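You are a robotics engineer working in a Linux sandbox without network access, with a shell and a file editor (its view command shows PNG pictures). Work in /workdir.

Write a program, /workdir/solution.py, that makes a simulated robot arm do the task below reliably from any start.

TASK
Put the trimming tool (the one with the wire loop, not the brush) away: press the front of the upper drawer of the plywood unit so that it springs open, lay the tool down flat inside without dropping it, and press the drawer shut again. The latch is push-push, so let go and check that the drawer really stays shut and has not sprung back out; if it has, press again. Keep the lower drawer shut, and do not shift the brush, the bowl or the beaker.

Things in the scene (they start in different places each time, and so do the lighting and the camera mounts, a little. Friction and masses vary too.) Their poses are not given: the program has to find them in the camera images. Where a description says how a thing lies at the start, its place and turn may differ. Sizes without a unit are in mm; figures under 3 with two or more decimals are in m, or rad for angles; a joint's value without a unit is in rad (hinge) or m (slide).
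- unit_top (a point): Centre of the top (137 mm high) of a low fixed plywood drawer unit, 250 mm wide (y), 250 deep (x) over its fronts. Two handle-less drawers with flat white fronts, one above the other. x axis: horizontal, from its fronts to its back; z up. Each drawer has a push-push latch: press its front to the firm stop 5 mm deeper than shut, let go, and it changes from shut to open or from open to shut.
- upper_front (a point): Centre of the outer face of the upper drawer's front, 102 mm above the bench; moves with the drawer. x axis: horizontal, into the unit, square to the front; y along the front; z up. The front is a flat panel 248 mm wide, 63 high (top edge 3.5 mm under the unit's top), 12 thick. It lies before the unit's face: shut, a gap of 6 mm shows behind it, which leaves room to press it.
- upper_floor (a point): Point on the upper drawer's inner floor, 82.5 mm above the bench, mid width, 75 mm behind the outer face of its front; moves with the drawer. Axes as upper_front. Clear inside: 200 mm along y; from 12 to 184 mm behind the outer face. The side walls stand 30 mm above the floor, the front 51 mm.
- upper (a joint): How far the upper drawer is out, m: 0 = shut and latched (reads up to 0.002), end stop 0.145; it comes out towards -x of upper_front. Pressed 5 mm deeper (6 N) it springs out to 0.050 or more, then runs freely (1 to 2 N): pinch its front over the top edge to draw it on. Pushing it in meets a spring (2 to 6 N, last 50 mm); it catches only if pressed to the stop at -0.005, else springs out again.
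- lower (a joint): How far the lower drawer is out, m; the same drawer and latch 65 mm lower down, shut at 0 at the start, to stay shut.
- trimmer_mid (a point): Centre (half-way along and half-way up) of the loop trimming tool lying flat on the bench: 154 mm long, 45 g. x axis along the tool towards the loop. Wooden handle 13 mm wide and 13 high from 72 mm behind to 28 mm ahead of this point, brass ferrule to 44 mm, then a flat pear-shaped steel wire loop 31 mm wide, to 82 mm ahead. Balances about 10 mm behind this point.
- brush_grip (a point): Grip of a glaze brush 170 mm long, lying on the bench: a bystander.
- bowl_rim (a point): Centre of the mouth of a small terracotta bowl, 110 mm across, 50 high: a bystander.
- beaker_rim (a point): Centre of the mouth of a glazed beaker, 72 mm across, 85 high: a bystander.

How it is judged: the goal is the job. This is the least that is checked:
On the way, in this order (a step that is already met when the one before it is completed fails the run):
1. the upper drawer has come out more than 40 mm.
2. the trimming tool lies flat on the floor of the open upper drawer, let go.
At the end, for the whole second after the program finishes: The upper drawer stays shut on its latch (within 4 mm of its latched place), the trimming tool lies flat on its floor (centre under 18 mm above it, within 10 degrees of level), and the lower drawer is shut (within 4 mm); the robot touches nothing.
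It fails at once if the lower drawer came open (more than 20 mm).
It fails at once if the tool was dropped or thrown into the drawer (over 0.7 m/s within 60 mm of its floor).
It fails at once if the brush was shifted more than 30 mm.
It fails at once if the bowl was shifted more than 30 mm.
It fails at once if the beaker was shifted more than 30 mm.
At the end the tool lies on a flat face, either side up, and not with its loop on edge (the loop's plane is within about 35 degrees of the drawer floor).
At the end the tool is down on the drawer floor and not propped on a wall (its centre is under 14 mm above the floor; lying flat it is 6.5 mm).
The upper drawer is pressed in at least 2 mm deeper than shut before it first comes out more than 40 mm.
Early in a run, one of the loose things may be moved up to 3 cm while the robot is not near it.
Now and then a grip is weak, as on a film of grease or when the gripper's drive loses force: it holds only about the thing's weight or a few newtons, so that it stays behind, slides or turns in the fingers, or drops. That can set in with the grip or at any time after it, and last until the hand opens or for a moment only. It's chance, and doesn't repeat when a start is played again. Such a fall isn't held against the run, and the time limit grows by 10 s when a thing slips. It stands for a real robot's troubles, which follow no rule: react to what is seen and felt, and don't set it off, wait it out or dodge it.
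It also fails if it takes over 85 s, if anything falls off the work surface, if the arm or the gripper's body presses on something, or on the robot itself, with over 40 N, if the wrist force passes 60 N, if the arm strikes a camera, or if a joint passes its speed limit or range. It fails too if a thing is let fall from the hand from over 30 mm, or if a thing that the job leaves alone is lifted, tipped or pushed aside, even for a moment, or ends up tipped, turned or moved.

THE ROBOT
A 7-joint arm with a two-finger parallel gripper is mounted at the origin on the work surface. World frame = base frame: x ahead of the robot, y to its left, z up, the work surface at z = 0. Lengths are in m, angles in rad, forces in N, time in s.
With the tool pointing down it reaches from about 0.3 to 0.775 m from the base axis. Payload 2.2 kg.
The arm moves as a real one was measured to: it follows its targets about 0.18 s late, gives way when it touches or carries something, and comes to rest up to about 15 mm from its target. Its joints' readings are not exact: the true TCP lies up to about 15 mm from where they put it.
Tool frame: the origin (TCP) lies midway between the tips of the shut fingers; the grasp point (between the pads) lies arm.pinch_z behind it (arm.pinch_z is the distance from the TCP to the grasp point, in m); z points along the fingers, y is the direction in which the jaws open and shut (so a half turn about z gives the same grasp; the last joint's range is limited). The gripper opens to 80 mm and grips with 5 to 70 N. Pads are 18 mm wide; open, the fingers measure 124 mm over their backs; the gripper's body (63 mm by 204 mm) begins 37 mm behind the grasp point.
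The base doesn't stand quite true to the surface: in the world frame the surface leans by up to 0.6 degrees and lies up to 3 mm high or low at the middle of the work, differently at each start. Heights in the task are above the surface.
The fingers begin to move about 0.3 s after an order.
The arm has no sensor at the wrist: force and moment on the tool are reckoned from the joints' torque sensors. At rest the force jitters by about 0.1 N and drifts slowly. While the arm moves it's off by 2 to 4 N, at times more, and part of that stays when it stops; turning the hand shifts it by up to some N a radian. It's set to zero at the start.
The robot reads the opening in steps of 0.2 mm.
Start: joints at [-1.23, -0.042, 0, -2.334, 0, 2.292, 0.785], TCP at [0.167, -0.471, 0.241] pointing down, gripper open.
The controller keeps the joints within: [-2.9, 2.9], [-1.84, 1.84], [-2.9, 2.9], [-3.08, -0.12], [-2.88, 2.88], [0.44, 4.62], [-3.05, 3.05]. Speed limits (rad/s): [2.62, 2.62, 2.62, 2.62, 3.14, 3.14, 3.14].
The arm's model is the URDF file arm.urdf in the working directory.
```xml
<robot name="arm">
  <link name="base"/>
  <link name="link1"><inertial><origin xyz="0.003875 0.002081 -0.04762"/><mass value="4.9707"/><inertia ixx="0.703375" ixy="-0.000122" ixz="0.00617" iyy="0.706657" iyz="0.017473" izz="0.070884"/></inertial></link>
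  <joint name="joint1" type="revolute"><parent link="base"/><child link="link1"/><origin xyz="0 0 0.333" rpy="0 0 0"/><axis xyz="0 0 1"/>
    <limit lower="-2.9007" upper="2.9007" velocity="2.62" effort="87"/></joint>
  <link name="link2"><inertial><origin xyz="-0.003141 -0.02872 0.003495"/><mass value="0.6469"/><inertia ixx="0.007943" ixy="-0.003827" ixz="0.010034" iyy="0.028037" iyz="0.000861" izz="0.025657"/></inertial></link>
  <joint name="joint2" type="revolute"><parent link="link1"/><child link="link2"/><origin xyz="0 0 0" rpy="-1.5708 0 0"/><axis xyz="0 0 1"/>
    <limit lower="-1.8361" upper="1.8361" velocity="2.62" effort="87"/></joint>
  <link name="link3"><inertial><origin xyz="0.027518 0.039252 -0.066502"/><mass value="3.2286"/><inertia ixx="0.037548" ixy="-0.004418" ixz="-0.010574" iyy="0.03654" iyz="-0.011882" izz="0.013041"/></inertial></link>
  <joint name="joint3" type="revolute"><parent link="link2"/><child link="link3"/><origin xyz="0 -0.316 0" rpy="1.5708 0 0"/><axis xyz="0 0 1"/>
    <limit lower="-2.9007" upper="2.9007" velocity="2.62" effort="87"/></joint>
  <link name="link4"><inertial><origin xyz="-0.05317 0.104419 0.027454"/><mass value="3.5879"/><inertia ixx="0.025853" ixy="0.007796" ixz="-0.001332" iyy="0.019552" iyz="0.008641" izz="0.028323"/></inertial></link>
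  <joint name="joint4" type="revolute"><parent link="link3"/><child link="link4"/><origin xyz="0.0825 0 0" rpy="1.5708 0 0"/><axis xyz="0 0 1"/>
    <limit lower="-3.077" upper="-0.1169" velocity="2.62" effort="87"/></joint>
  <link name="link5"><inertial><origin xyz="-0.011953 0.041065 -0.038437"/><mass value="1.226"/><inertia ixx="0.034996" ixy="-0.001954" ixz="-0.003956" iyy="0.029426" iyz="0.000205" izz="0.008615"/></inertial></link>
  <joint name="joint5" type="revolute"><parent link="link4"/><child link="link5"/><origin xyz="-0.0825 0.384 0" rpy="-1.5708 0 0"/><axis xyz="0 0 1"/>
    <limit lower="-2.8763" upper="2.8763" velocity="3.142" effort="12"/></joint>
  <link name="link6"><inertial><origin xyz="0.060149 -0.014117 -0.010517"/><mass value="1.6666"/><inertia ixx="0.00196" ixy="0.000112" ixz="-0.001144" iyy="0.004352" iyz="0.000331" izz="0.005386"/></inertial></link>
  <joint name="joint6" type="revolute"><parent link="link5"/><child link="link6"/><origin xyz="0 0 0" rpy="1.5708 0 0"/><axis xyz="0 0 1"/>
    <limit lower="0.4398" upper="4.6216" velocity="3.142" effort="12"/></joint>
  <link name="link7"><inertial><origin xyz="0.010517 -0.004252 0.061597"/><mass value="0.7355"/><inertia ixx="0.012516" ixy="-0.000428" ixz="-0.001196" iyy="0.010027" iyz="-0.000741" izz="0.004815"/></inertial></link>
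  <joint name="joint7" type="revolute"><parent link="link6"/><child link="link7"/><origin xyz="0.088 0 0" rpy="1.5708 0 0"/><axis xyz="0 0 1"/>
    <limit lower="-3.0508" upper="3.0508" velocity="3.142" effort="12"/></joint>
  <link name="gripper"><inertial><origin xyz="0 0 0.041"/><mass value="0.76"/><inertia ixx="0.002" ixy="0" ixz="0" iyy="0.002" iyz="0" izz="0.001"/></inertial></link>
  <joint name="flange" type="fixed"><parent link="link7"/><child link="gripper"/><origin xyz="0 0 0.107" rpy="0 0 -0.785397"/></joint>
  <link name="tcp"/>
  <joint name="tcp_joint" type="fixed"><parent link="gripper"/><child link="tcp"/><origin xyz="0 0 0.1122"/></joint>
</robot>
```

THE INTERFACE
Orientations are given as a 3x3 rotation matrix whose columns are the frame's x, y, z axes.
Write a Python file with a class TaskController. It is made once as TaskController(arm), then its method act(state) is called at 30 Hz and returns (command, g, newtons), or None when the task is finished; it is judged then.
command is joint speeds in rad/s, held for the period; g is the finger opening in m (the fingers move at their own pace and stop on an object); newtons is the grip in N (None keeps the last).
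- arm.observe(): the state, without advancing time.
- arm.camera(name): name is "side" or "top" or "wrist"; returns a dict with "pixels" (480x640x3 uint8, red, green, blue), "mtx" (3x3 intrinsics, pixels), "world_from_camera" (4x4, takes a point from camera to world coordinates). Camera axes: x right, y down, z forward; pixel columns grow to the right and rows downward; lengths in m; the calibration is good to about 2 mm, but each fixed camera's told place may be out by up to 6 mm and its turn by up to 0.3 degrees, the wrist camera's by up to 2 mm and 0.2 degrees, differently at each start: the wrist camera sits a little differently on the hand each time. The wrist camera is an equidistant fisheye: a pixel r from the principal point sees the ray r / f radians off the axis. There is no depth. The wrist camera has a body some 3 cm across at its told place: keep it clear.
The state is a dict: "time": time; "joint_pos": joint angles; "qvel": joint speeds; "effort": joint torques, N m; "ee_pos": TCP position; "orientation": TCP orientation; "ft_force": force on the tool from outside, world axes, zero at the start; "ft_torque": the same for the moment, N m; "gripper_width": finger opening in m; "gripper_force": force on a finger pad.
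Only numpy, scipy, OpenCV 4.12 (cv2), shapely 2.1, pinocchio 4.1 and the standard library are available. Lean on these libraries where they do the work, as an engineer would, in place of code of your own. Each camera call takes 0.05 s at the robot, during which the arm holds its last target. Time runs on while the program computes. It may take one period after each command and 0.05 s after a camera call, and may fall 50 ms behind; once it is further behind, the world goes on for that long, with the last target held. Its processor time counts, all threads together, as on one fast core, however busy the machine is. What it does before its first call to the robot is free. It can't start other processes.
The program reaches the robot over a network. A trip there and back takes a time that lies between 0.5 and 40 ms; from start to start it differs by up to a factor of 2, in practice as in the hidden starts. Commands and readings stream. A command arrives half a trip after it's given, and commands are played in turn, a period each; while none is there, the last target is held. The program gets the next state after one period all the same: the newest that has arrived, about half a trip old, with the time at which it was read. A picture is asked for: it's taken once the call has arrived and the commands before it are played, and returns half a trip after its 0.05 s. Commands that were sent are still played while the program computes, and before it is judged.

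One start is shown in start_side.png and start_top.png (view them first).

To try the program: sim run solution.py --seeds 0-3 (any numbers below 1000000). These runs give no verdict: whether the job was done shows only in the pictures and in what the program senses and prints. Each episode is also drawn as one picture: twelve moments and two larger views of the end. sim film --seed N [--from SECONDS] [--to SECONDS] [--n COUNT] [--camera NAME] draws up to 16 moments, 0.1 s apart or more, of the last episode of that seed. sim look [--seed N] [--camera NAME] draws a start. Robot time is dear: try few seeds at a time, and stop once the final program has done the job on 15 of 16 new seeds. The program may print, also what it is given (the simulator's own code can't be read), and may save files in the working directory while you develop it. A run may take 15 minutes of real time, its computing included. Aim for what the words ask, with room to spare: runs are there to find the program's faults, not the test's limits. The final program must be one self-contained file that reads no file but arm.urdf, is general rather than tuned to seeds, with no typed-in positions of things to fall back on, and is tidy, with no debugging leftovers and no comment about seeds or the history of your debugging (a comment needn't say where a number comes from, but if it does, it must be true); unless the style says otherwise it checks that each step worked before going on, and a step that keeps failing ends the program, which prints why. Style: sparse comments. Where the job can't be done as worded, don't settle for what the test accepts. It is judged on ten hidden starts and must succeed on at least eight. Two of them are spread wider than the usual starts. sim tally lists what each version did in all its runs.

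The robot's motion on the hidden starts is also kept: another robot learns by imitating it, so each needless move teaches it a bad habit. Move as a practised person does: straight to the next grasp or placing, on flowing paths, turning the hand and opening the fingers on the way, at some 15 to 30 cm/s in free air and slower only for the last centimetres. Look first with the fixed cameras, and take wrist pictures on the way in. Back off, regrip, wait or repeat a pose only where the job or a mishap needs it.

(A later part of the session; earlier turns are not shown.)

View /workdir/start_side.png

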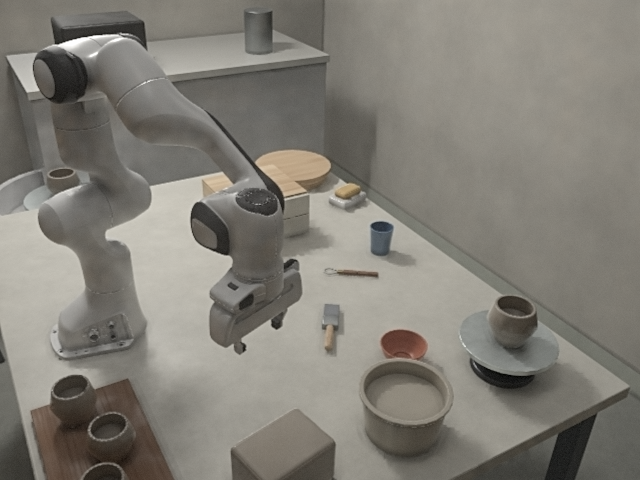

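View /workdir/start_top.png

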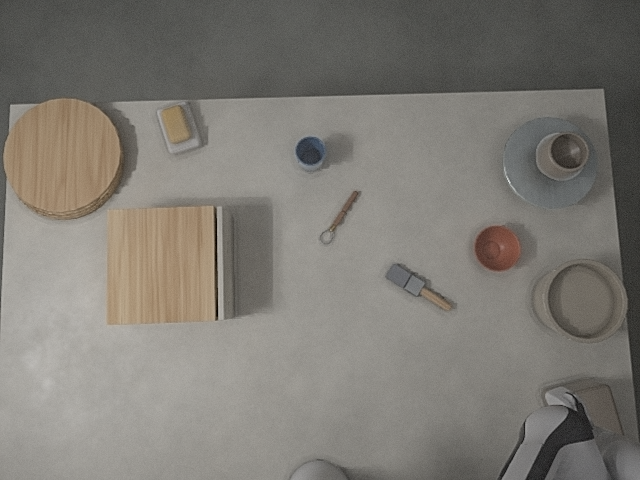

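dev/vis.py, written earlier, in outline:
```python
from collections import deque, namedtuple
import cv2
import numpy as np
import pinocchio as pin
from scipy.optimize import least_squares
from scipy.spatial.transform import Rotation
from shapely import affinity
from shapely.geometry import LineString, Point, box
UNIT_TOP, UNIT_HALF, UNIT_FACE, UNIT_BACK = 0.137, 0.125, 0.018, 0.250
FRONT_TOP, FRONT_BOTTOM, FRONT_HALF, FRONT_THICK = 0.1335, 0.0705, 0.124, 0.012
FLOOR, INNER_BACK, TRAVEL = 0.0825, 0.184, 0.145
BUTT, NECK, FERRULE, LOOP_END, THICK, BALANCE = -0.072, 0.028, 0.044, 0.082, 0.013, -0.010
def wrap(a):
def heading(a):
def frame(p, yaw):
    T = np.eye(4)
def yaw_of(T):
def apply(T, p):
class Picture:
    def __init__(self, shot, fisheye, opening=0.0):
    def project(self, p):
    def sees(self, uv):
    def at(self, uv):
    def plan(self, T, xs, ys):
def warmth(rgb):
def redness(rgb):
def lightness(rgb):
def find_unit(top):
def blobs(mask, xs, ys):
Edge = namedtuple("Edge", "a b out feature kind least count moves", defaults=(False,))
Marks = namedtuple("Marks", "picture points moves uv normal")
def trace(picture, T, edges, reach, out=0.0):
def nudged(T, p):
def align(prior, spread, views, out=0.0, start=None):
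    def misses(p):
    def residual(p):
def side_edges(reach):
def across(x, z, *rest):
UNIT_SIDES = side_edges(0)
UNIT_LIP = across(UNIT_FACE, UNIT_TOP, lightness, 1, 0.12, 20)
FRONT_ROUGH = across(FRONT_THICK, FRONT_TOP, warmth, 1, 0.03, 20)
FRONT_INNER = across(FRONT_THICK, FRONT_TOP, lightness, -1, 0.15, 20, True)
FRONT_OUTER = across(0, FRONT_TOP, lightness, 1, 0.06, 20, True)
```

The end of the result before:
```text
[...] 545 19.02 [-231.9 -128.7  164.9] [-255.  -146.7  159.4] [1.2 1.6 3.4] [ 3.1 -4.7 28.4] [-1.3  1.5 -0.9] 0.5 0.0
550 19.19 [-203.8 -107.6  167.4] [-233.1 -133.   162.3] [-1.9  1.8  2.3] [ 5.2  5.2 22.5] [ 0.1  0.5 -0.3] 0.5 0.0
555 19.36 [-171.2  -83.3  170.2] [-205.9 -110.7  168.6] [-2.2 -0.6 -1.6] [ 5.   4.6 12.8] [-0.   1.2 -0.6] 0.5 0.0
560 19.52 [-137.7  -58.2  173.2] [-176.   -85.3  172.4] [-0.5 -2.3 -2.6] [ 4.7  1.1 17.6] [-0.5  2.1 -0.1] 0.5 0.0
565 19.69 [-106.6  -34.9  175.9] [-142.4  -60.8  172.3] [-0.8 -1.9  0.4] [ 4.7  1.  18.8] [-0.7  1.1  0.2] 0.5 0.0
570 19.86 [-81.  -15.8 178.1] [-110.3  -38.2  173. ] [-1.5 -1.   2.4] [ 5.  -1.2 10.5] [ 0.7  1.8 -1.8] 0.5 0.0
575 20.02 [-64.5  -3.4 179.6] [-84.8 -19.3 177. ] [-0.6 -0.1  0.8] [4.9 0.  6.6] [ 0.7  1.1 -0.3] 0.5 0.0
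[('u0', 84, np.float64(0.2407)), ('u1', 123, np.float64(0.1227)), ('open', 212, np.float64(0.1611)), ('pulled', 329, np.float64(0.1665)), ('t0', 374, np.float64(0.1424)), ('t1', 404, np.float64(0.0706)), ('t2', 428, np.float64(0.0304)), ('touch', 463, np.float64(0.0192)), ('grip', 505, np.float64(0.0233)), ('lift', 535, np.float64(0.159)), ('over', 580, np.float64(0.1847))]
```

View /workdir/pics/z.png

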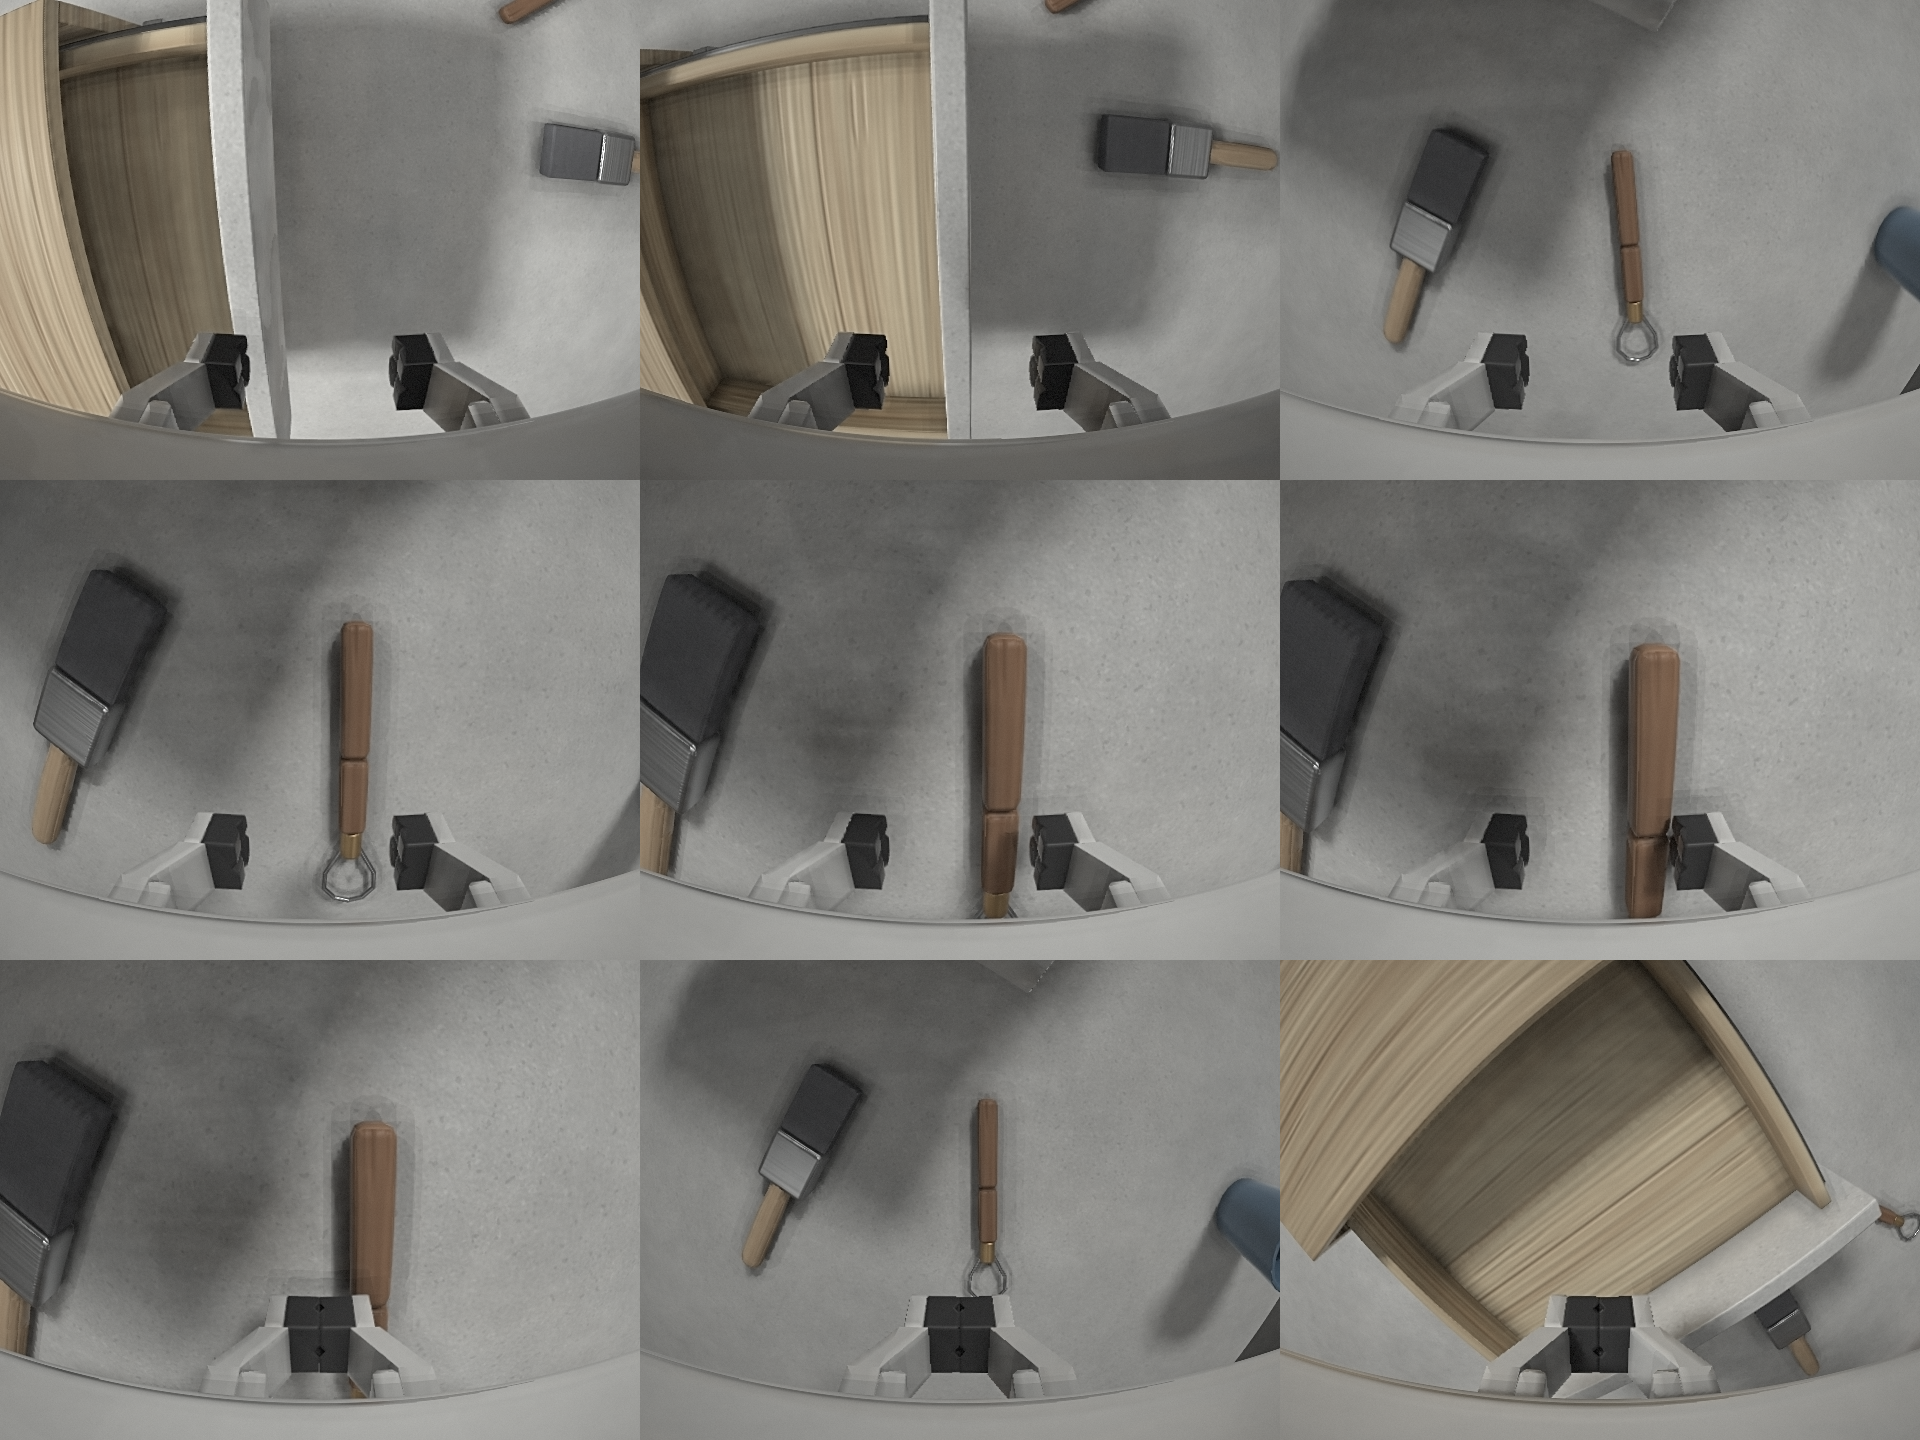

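```bash
cd /workdir; cat > dev/t3.py <<'E'
import sys; sys.path.insert(0,'/workdir/dev')
from vis import *
import pickle,glob,time
rows=[]
for fn in sorted(glob.glob('data/e2_*')):
  log,pics,U,T=pickle.load(open(fn,'rb'))
  print([(p['name'],p['st']['ee_pos'][2].round(4),p['st']['gripper_width']) for p in pics])
  r=[]
  for p in pics:
    if p['name'] in('t1','t2','lift'):
        im=p['wrist']['pixels'][30:450,280:420].astype(np.float32);b=cv2.blur(im,(3,3))
        r+=[im[:,:,::-1],np.dstack([redness(b)*2000+50]*3),np.dstack([warmth(b)*1100+50]*3)]
  rows.append(np.hstack(r))
cv2.imwrite('pics/z.png',cv2.resize(np.clip(np.vstack(rows),0,255).astype(np.uint8),None,fx=1.6,fy=1.6,interpolation=cv2.INTER_CUBIC))
E
python3 dev/t3.py
```

View /workdir/pics/z.png

```text
[('u0', np.float64(0.2407), 0.00047099999999999996), ('u1', np.float64(0.1227), 0.00047099999999999996), ('open', np.float64(0.1611), 0.044431), ('pulled', np.float64(0.1665), 0.045059), ('t0', np.float64(0.1424), 0.045059), ('t1', np.float64(0.0706), 0.045059), ('t2', np.float64(0.0304), 0.045059), ('touch', np.float64(0.0192), 0.045059), ('grip', np.float64(0.0233), 0.00047099999999999996), ('lift', np.float64(0.159), 0.00047099999999999996), ('over', np.float64(0.1847), 0.00047099999999999996)]
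[('u0', np.float64(0.2401), 0.00047099999999999996), ('u1', np.float64(0.1201), 0.00047099999999999996), ('open', np.float64(0.1606), 0.044274), ('pulled', np.float64(0.1656), 0.045059), ('t0', np.float64(0.1414), 0.045059), ('t1', np.float64(0.0708), 0.045059), ('t2', np.float64(0.03), 0.045059), ('touch', np.float64(0.0189), 0.045059), ('grip', np.float64(0.0237), 0.00047099999999999996), ('lift', np.float64(0.1582), 0.00047099999999999996), ('over', np.float64(0.1828), 0.00047099999999999996)]
```

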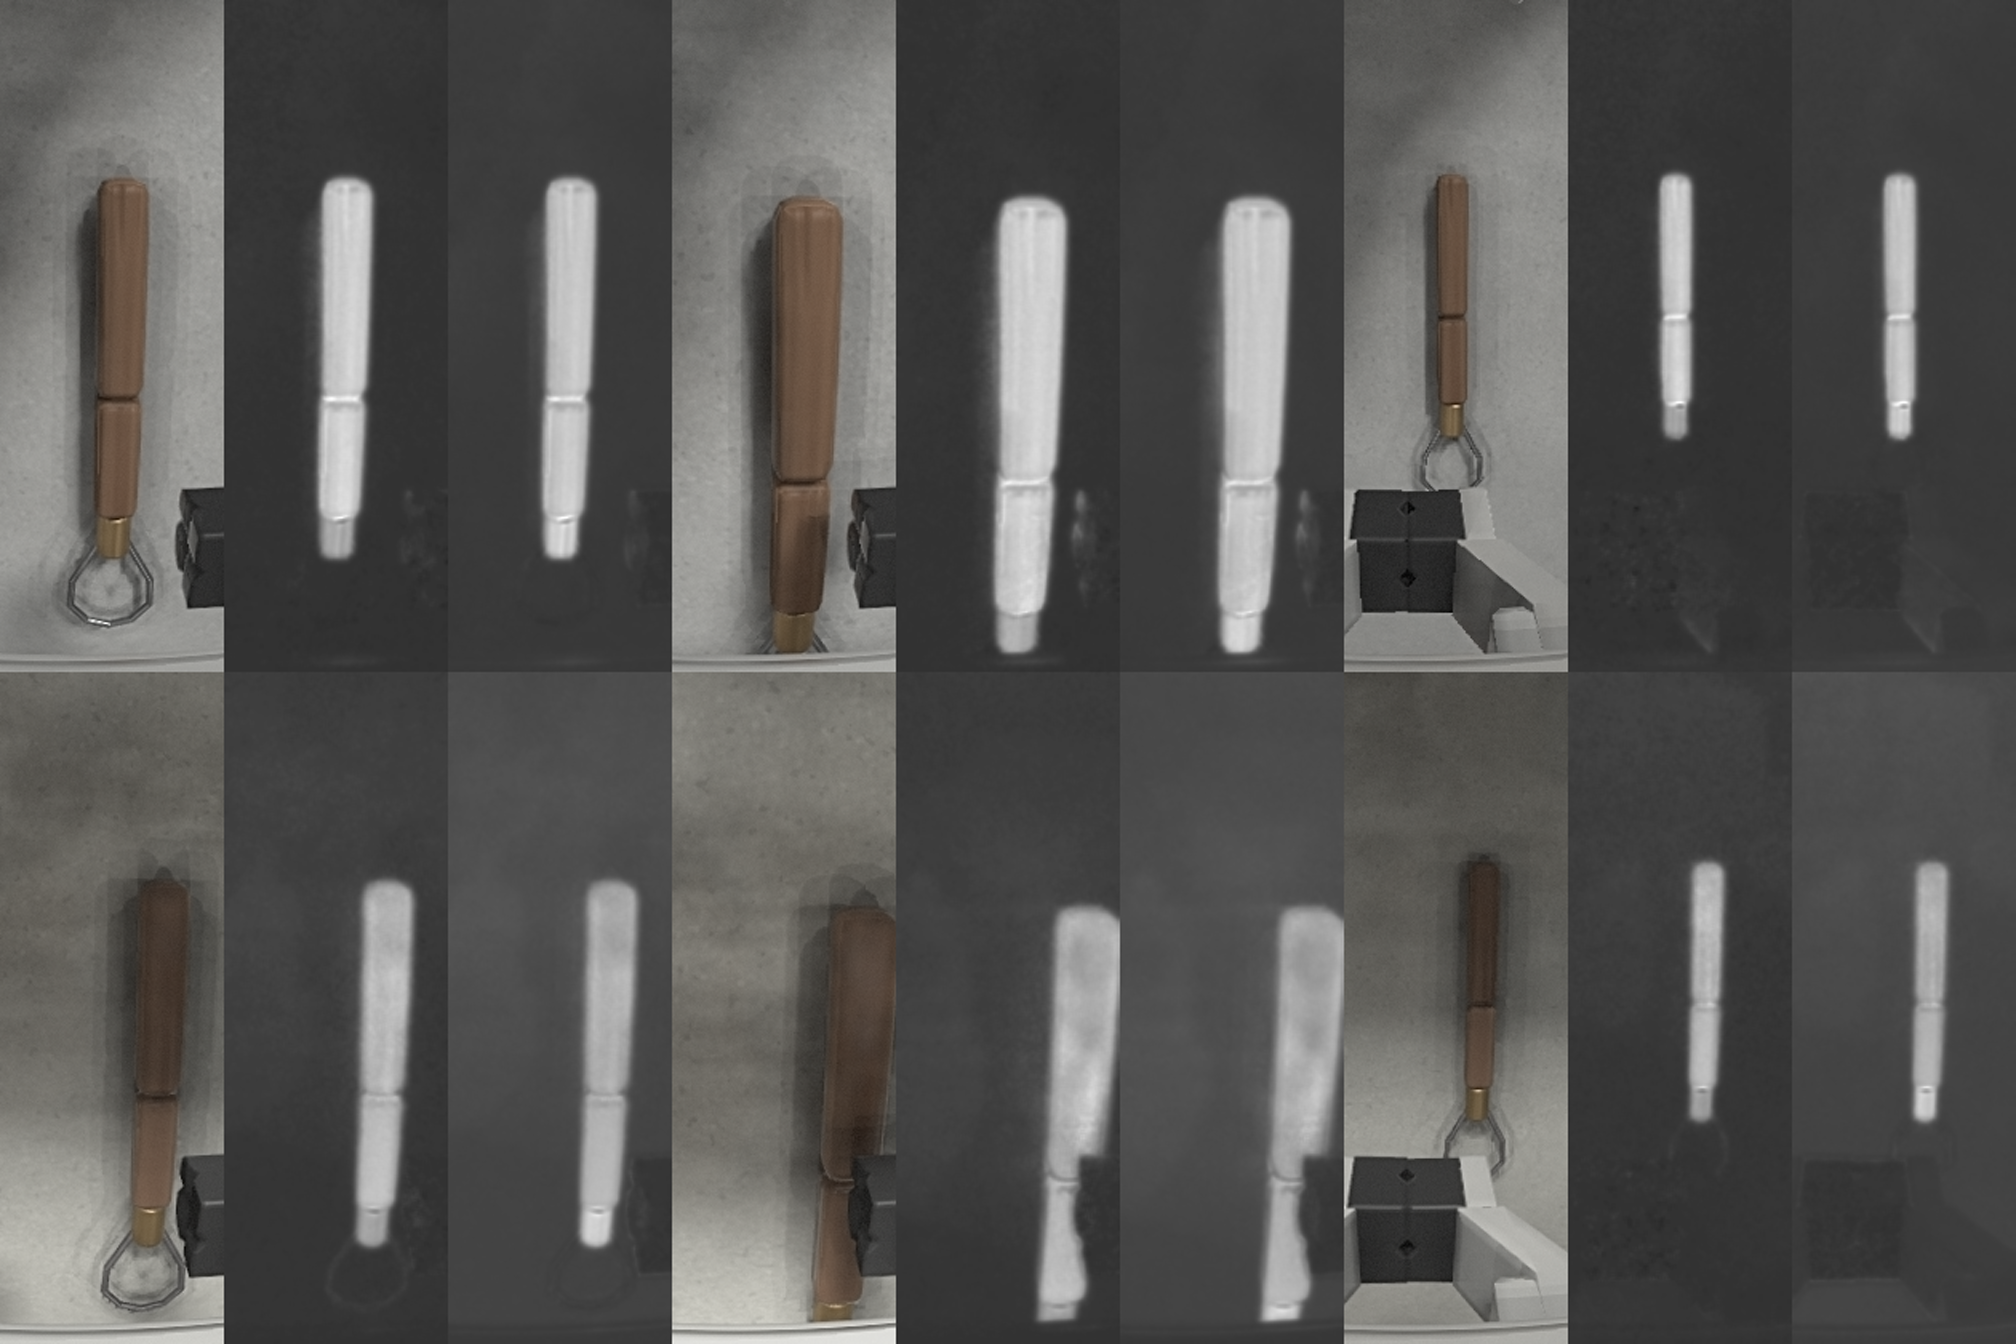

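```bash
cd /workdir; cat > dev/id2.py <<'E'
import pickle,glob,numpy as np,pinocchio as pin
from scipy.optimize import least_squares
np.set_printoptions(precision=2,suppress=True,linewidth=200)
m=pin.buildModelFromUrdf('arm.urdf');d=m.createData();f=m.getFrameId('tcp')
for fn in glob.glob('data/e2_*'):
    log=pickle.load(open(fn,'rb'))[0]
    t=np.array([l[0]['time'] for l in log]);q=np.array([l[0]['joint_pos'] for l in log]);v=np.array([l[0]['qvel'] for l in log]);c=q[0]+np.cumsum([l[3] for l in log],0)/30;F=np.array([np.r_[l[0]['ft_force'],l[0]['ft_torque']] for l in log])
    J=np.array([pin.computeFrameJacobian(m,d,x,f,pin.LOCAL_WORLD_ALIGNED).copy() for x in q]);M=np.array([pin.crba(m,d,x).copy() for x in q])
    acc=np.gradient(v,t,axis=0)
    for lag in (3,3.5,4,4.5):
      e=np.array([np.interp(np.arange(len(t))-lag,np.arange(len(t)),c[:,j]) for j in range(7)]).T-q
      ok=abs(F[:,:3]).max(1)<3;ok[:5]=0
      for i in np.nonzero(np.diff(t)>.05)[0]: ok[max(i-2,0):i+6]=0
      mv=(abs(v)>.012)&ok[:,None]
      Kq=np.array([40,30,50,25,35,25,10.]);Dq=np.array([4,6,5,5,3,2,1.])
      def res(p):
        Kx=np.r_[[400]*3,[15]*3];Dx=np.r_[[37]*3,[2]*3]
        w=Kx*np.einsum('nij,nj->ni',J,e)-Dx*np.einsum('nij,nj->ni',J,v)
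        tau=np.einsum('nij,ni->nj',J,w)+Kq*e-p[4:11]*v-p[11:18]*np.sign(v)-p[18:25]-np.einsum('nij,nj->ni',M,acc)-p[25:]*acc
        return np.r_[tau[mv],.01*(p[4:11]-Dq),.01*p[11:],p[:4]]
      r=least_squares(res,np.r_[0,0,0,0,Dq,np.zeros(21)],loss='soft_l1',f_scale=.2)
      print(lag,r.fun.std().round(3),'D',r.x[4:11],'Fc',r.x[11:18],'b',r.x[18:25],'A',r.x[25:])
E
python3 dev/id2.py
```

```bash
cd /workdir; mkdir -p looks; for s in $(seq 100 139); do p=$(sim look --seed $s --camera top | awk '{print $2}'); mv $p looks/$s.png; done; ls looks | wc -l
```

```text
3 0.487 D [8.83 7.62 1.76 7.59 0.91 3.22 1.71] Fc [ 0.63  0.86  0.36  1.09 -0.16  0.63  0.49] b [-0.27 -1.15  0.36  0.88  0.94  0.1  -0.08] A [0.51 0.64 0.57 0.35 0.91 0.15 0.13]
3.5 0.41 D [ 6.73  6.81  8.25  6.08 -0.42  3.08  1.34] Fc [ 0.69  0.85  0.27  1.19 -0.12  0.64  0.5 ] b [-0.37 -1.16  0.27  0.87  0.95  0.09 -0.04] A [0.26 0.4  0.46 0.23 0.95 0.13 0.08]
4 0.38 D [ 4.63  5.69 14.85  4.75 -1.82  2.94  0.98] Fc [ 0.75  0.83  0.17  1.23 -0.07  0.65  0.51] b [-0.48 -1.12  0.17  0.89  0.96  0.07 -0.  ] A [-0.01  0.13  0.32  0.08  0.98  0.1   0.04]
4.5 0.407 D [ 2.57  4.16 22.42  3.43 -3.22  2.78  0.61] Fc [ 0.77  0.83  0.04  1.26 -0.02  0.66  0.52] b [-0.59 -1.1   0.04  0.9   0.98  0.06  0.03] A [-0.21 -0.17  0.06 -0.05  1.01  0.07 -0.  ]
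3 0.432 D [ 7.    6.45  4.82  7.19 -9.59  3.24  1.56] Fc [0.72 0.86 0.27 1.17 0.39 0.7  0.45] b [-0.21 -0.98  0.27  0.79 -0.39  0.18 -0.05] A [0.21 0.4  0.44 0.21 0.56 0.15 0.11]
3.5 0.368 D [ 5.3   5.98  8.04  5.54 -9.36  3.01  1.17] Fc [0.82 0.82 0.25 1.32 0.47 0.7  0.49] b [-0.38 -0.99  0.25  0.75 -0.47  0.15 -0.02] A [-0.03  0.22  0.35  0.07  0.5   0.12  0.06]
4 0.357 D [ 3.6   5.07 11.31  4.03 -9.16  2.81  0.78] Fc [0.89 0.84 0.23 1.43 0.57 0.69 0.53] b [-0.53 -0.96  0.23  0.72 -0.57  0.13  0.01] A [-0.29  0.02  0.27 -0.1   0.43  0.09  0.02]
4.5 0.403 D [ 1.89  4.08 14.31  2.65 -8.72  2.6   0.39] Fc [0.92 0.86 0.19 1.49 0.65 0.68 0.57] b [-0.63 -0.96  0.19  0.71 -0.65  0.11  0.04] A [-0.5  -0.16  0.08 -0.25  0.32  0.04 -0.02]
```

```text
40
```

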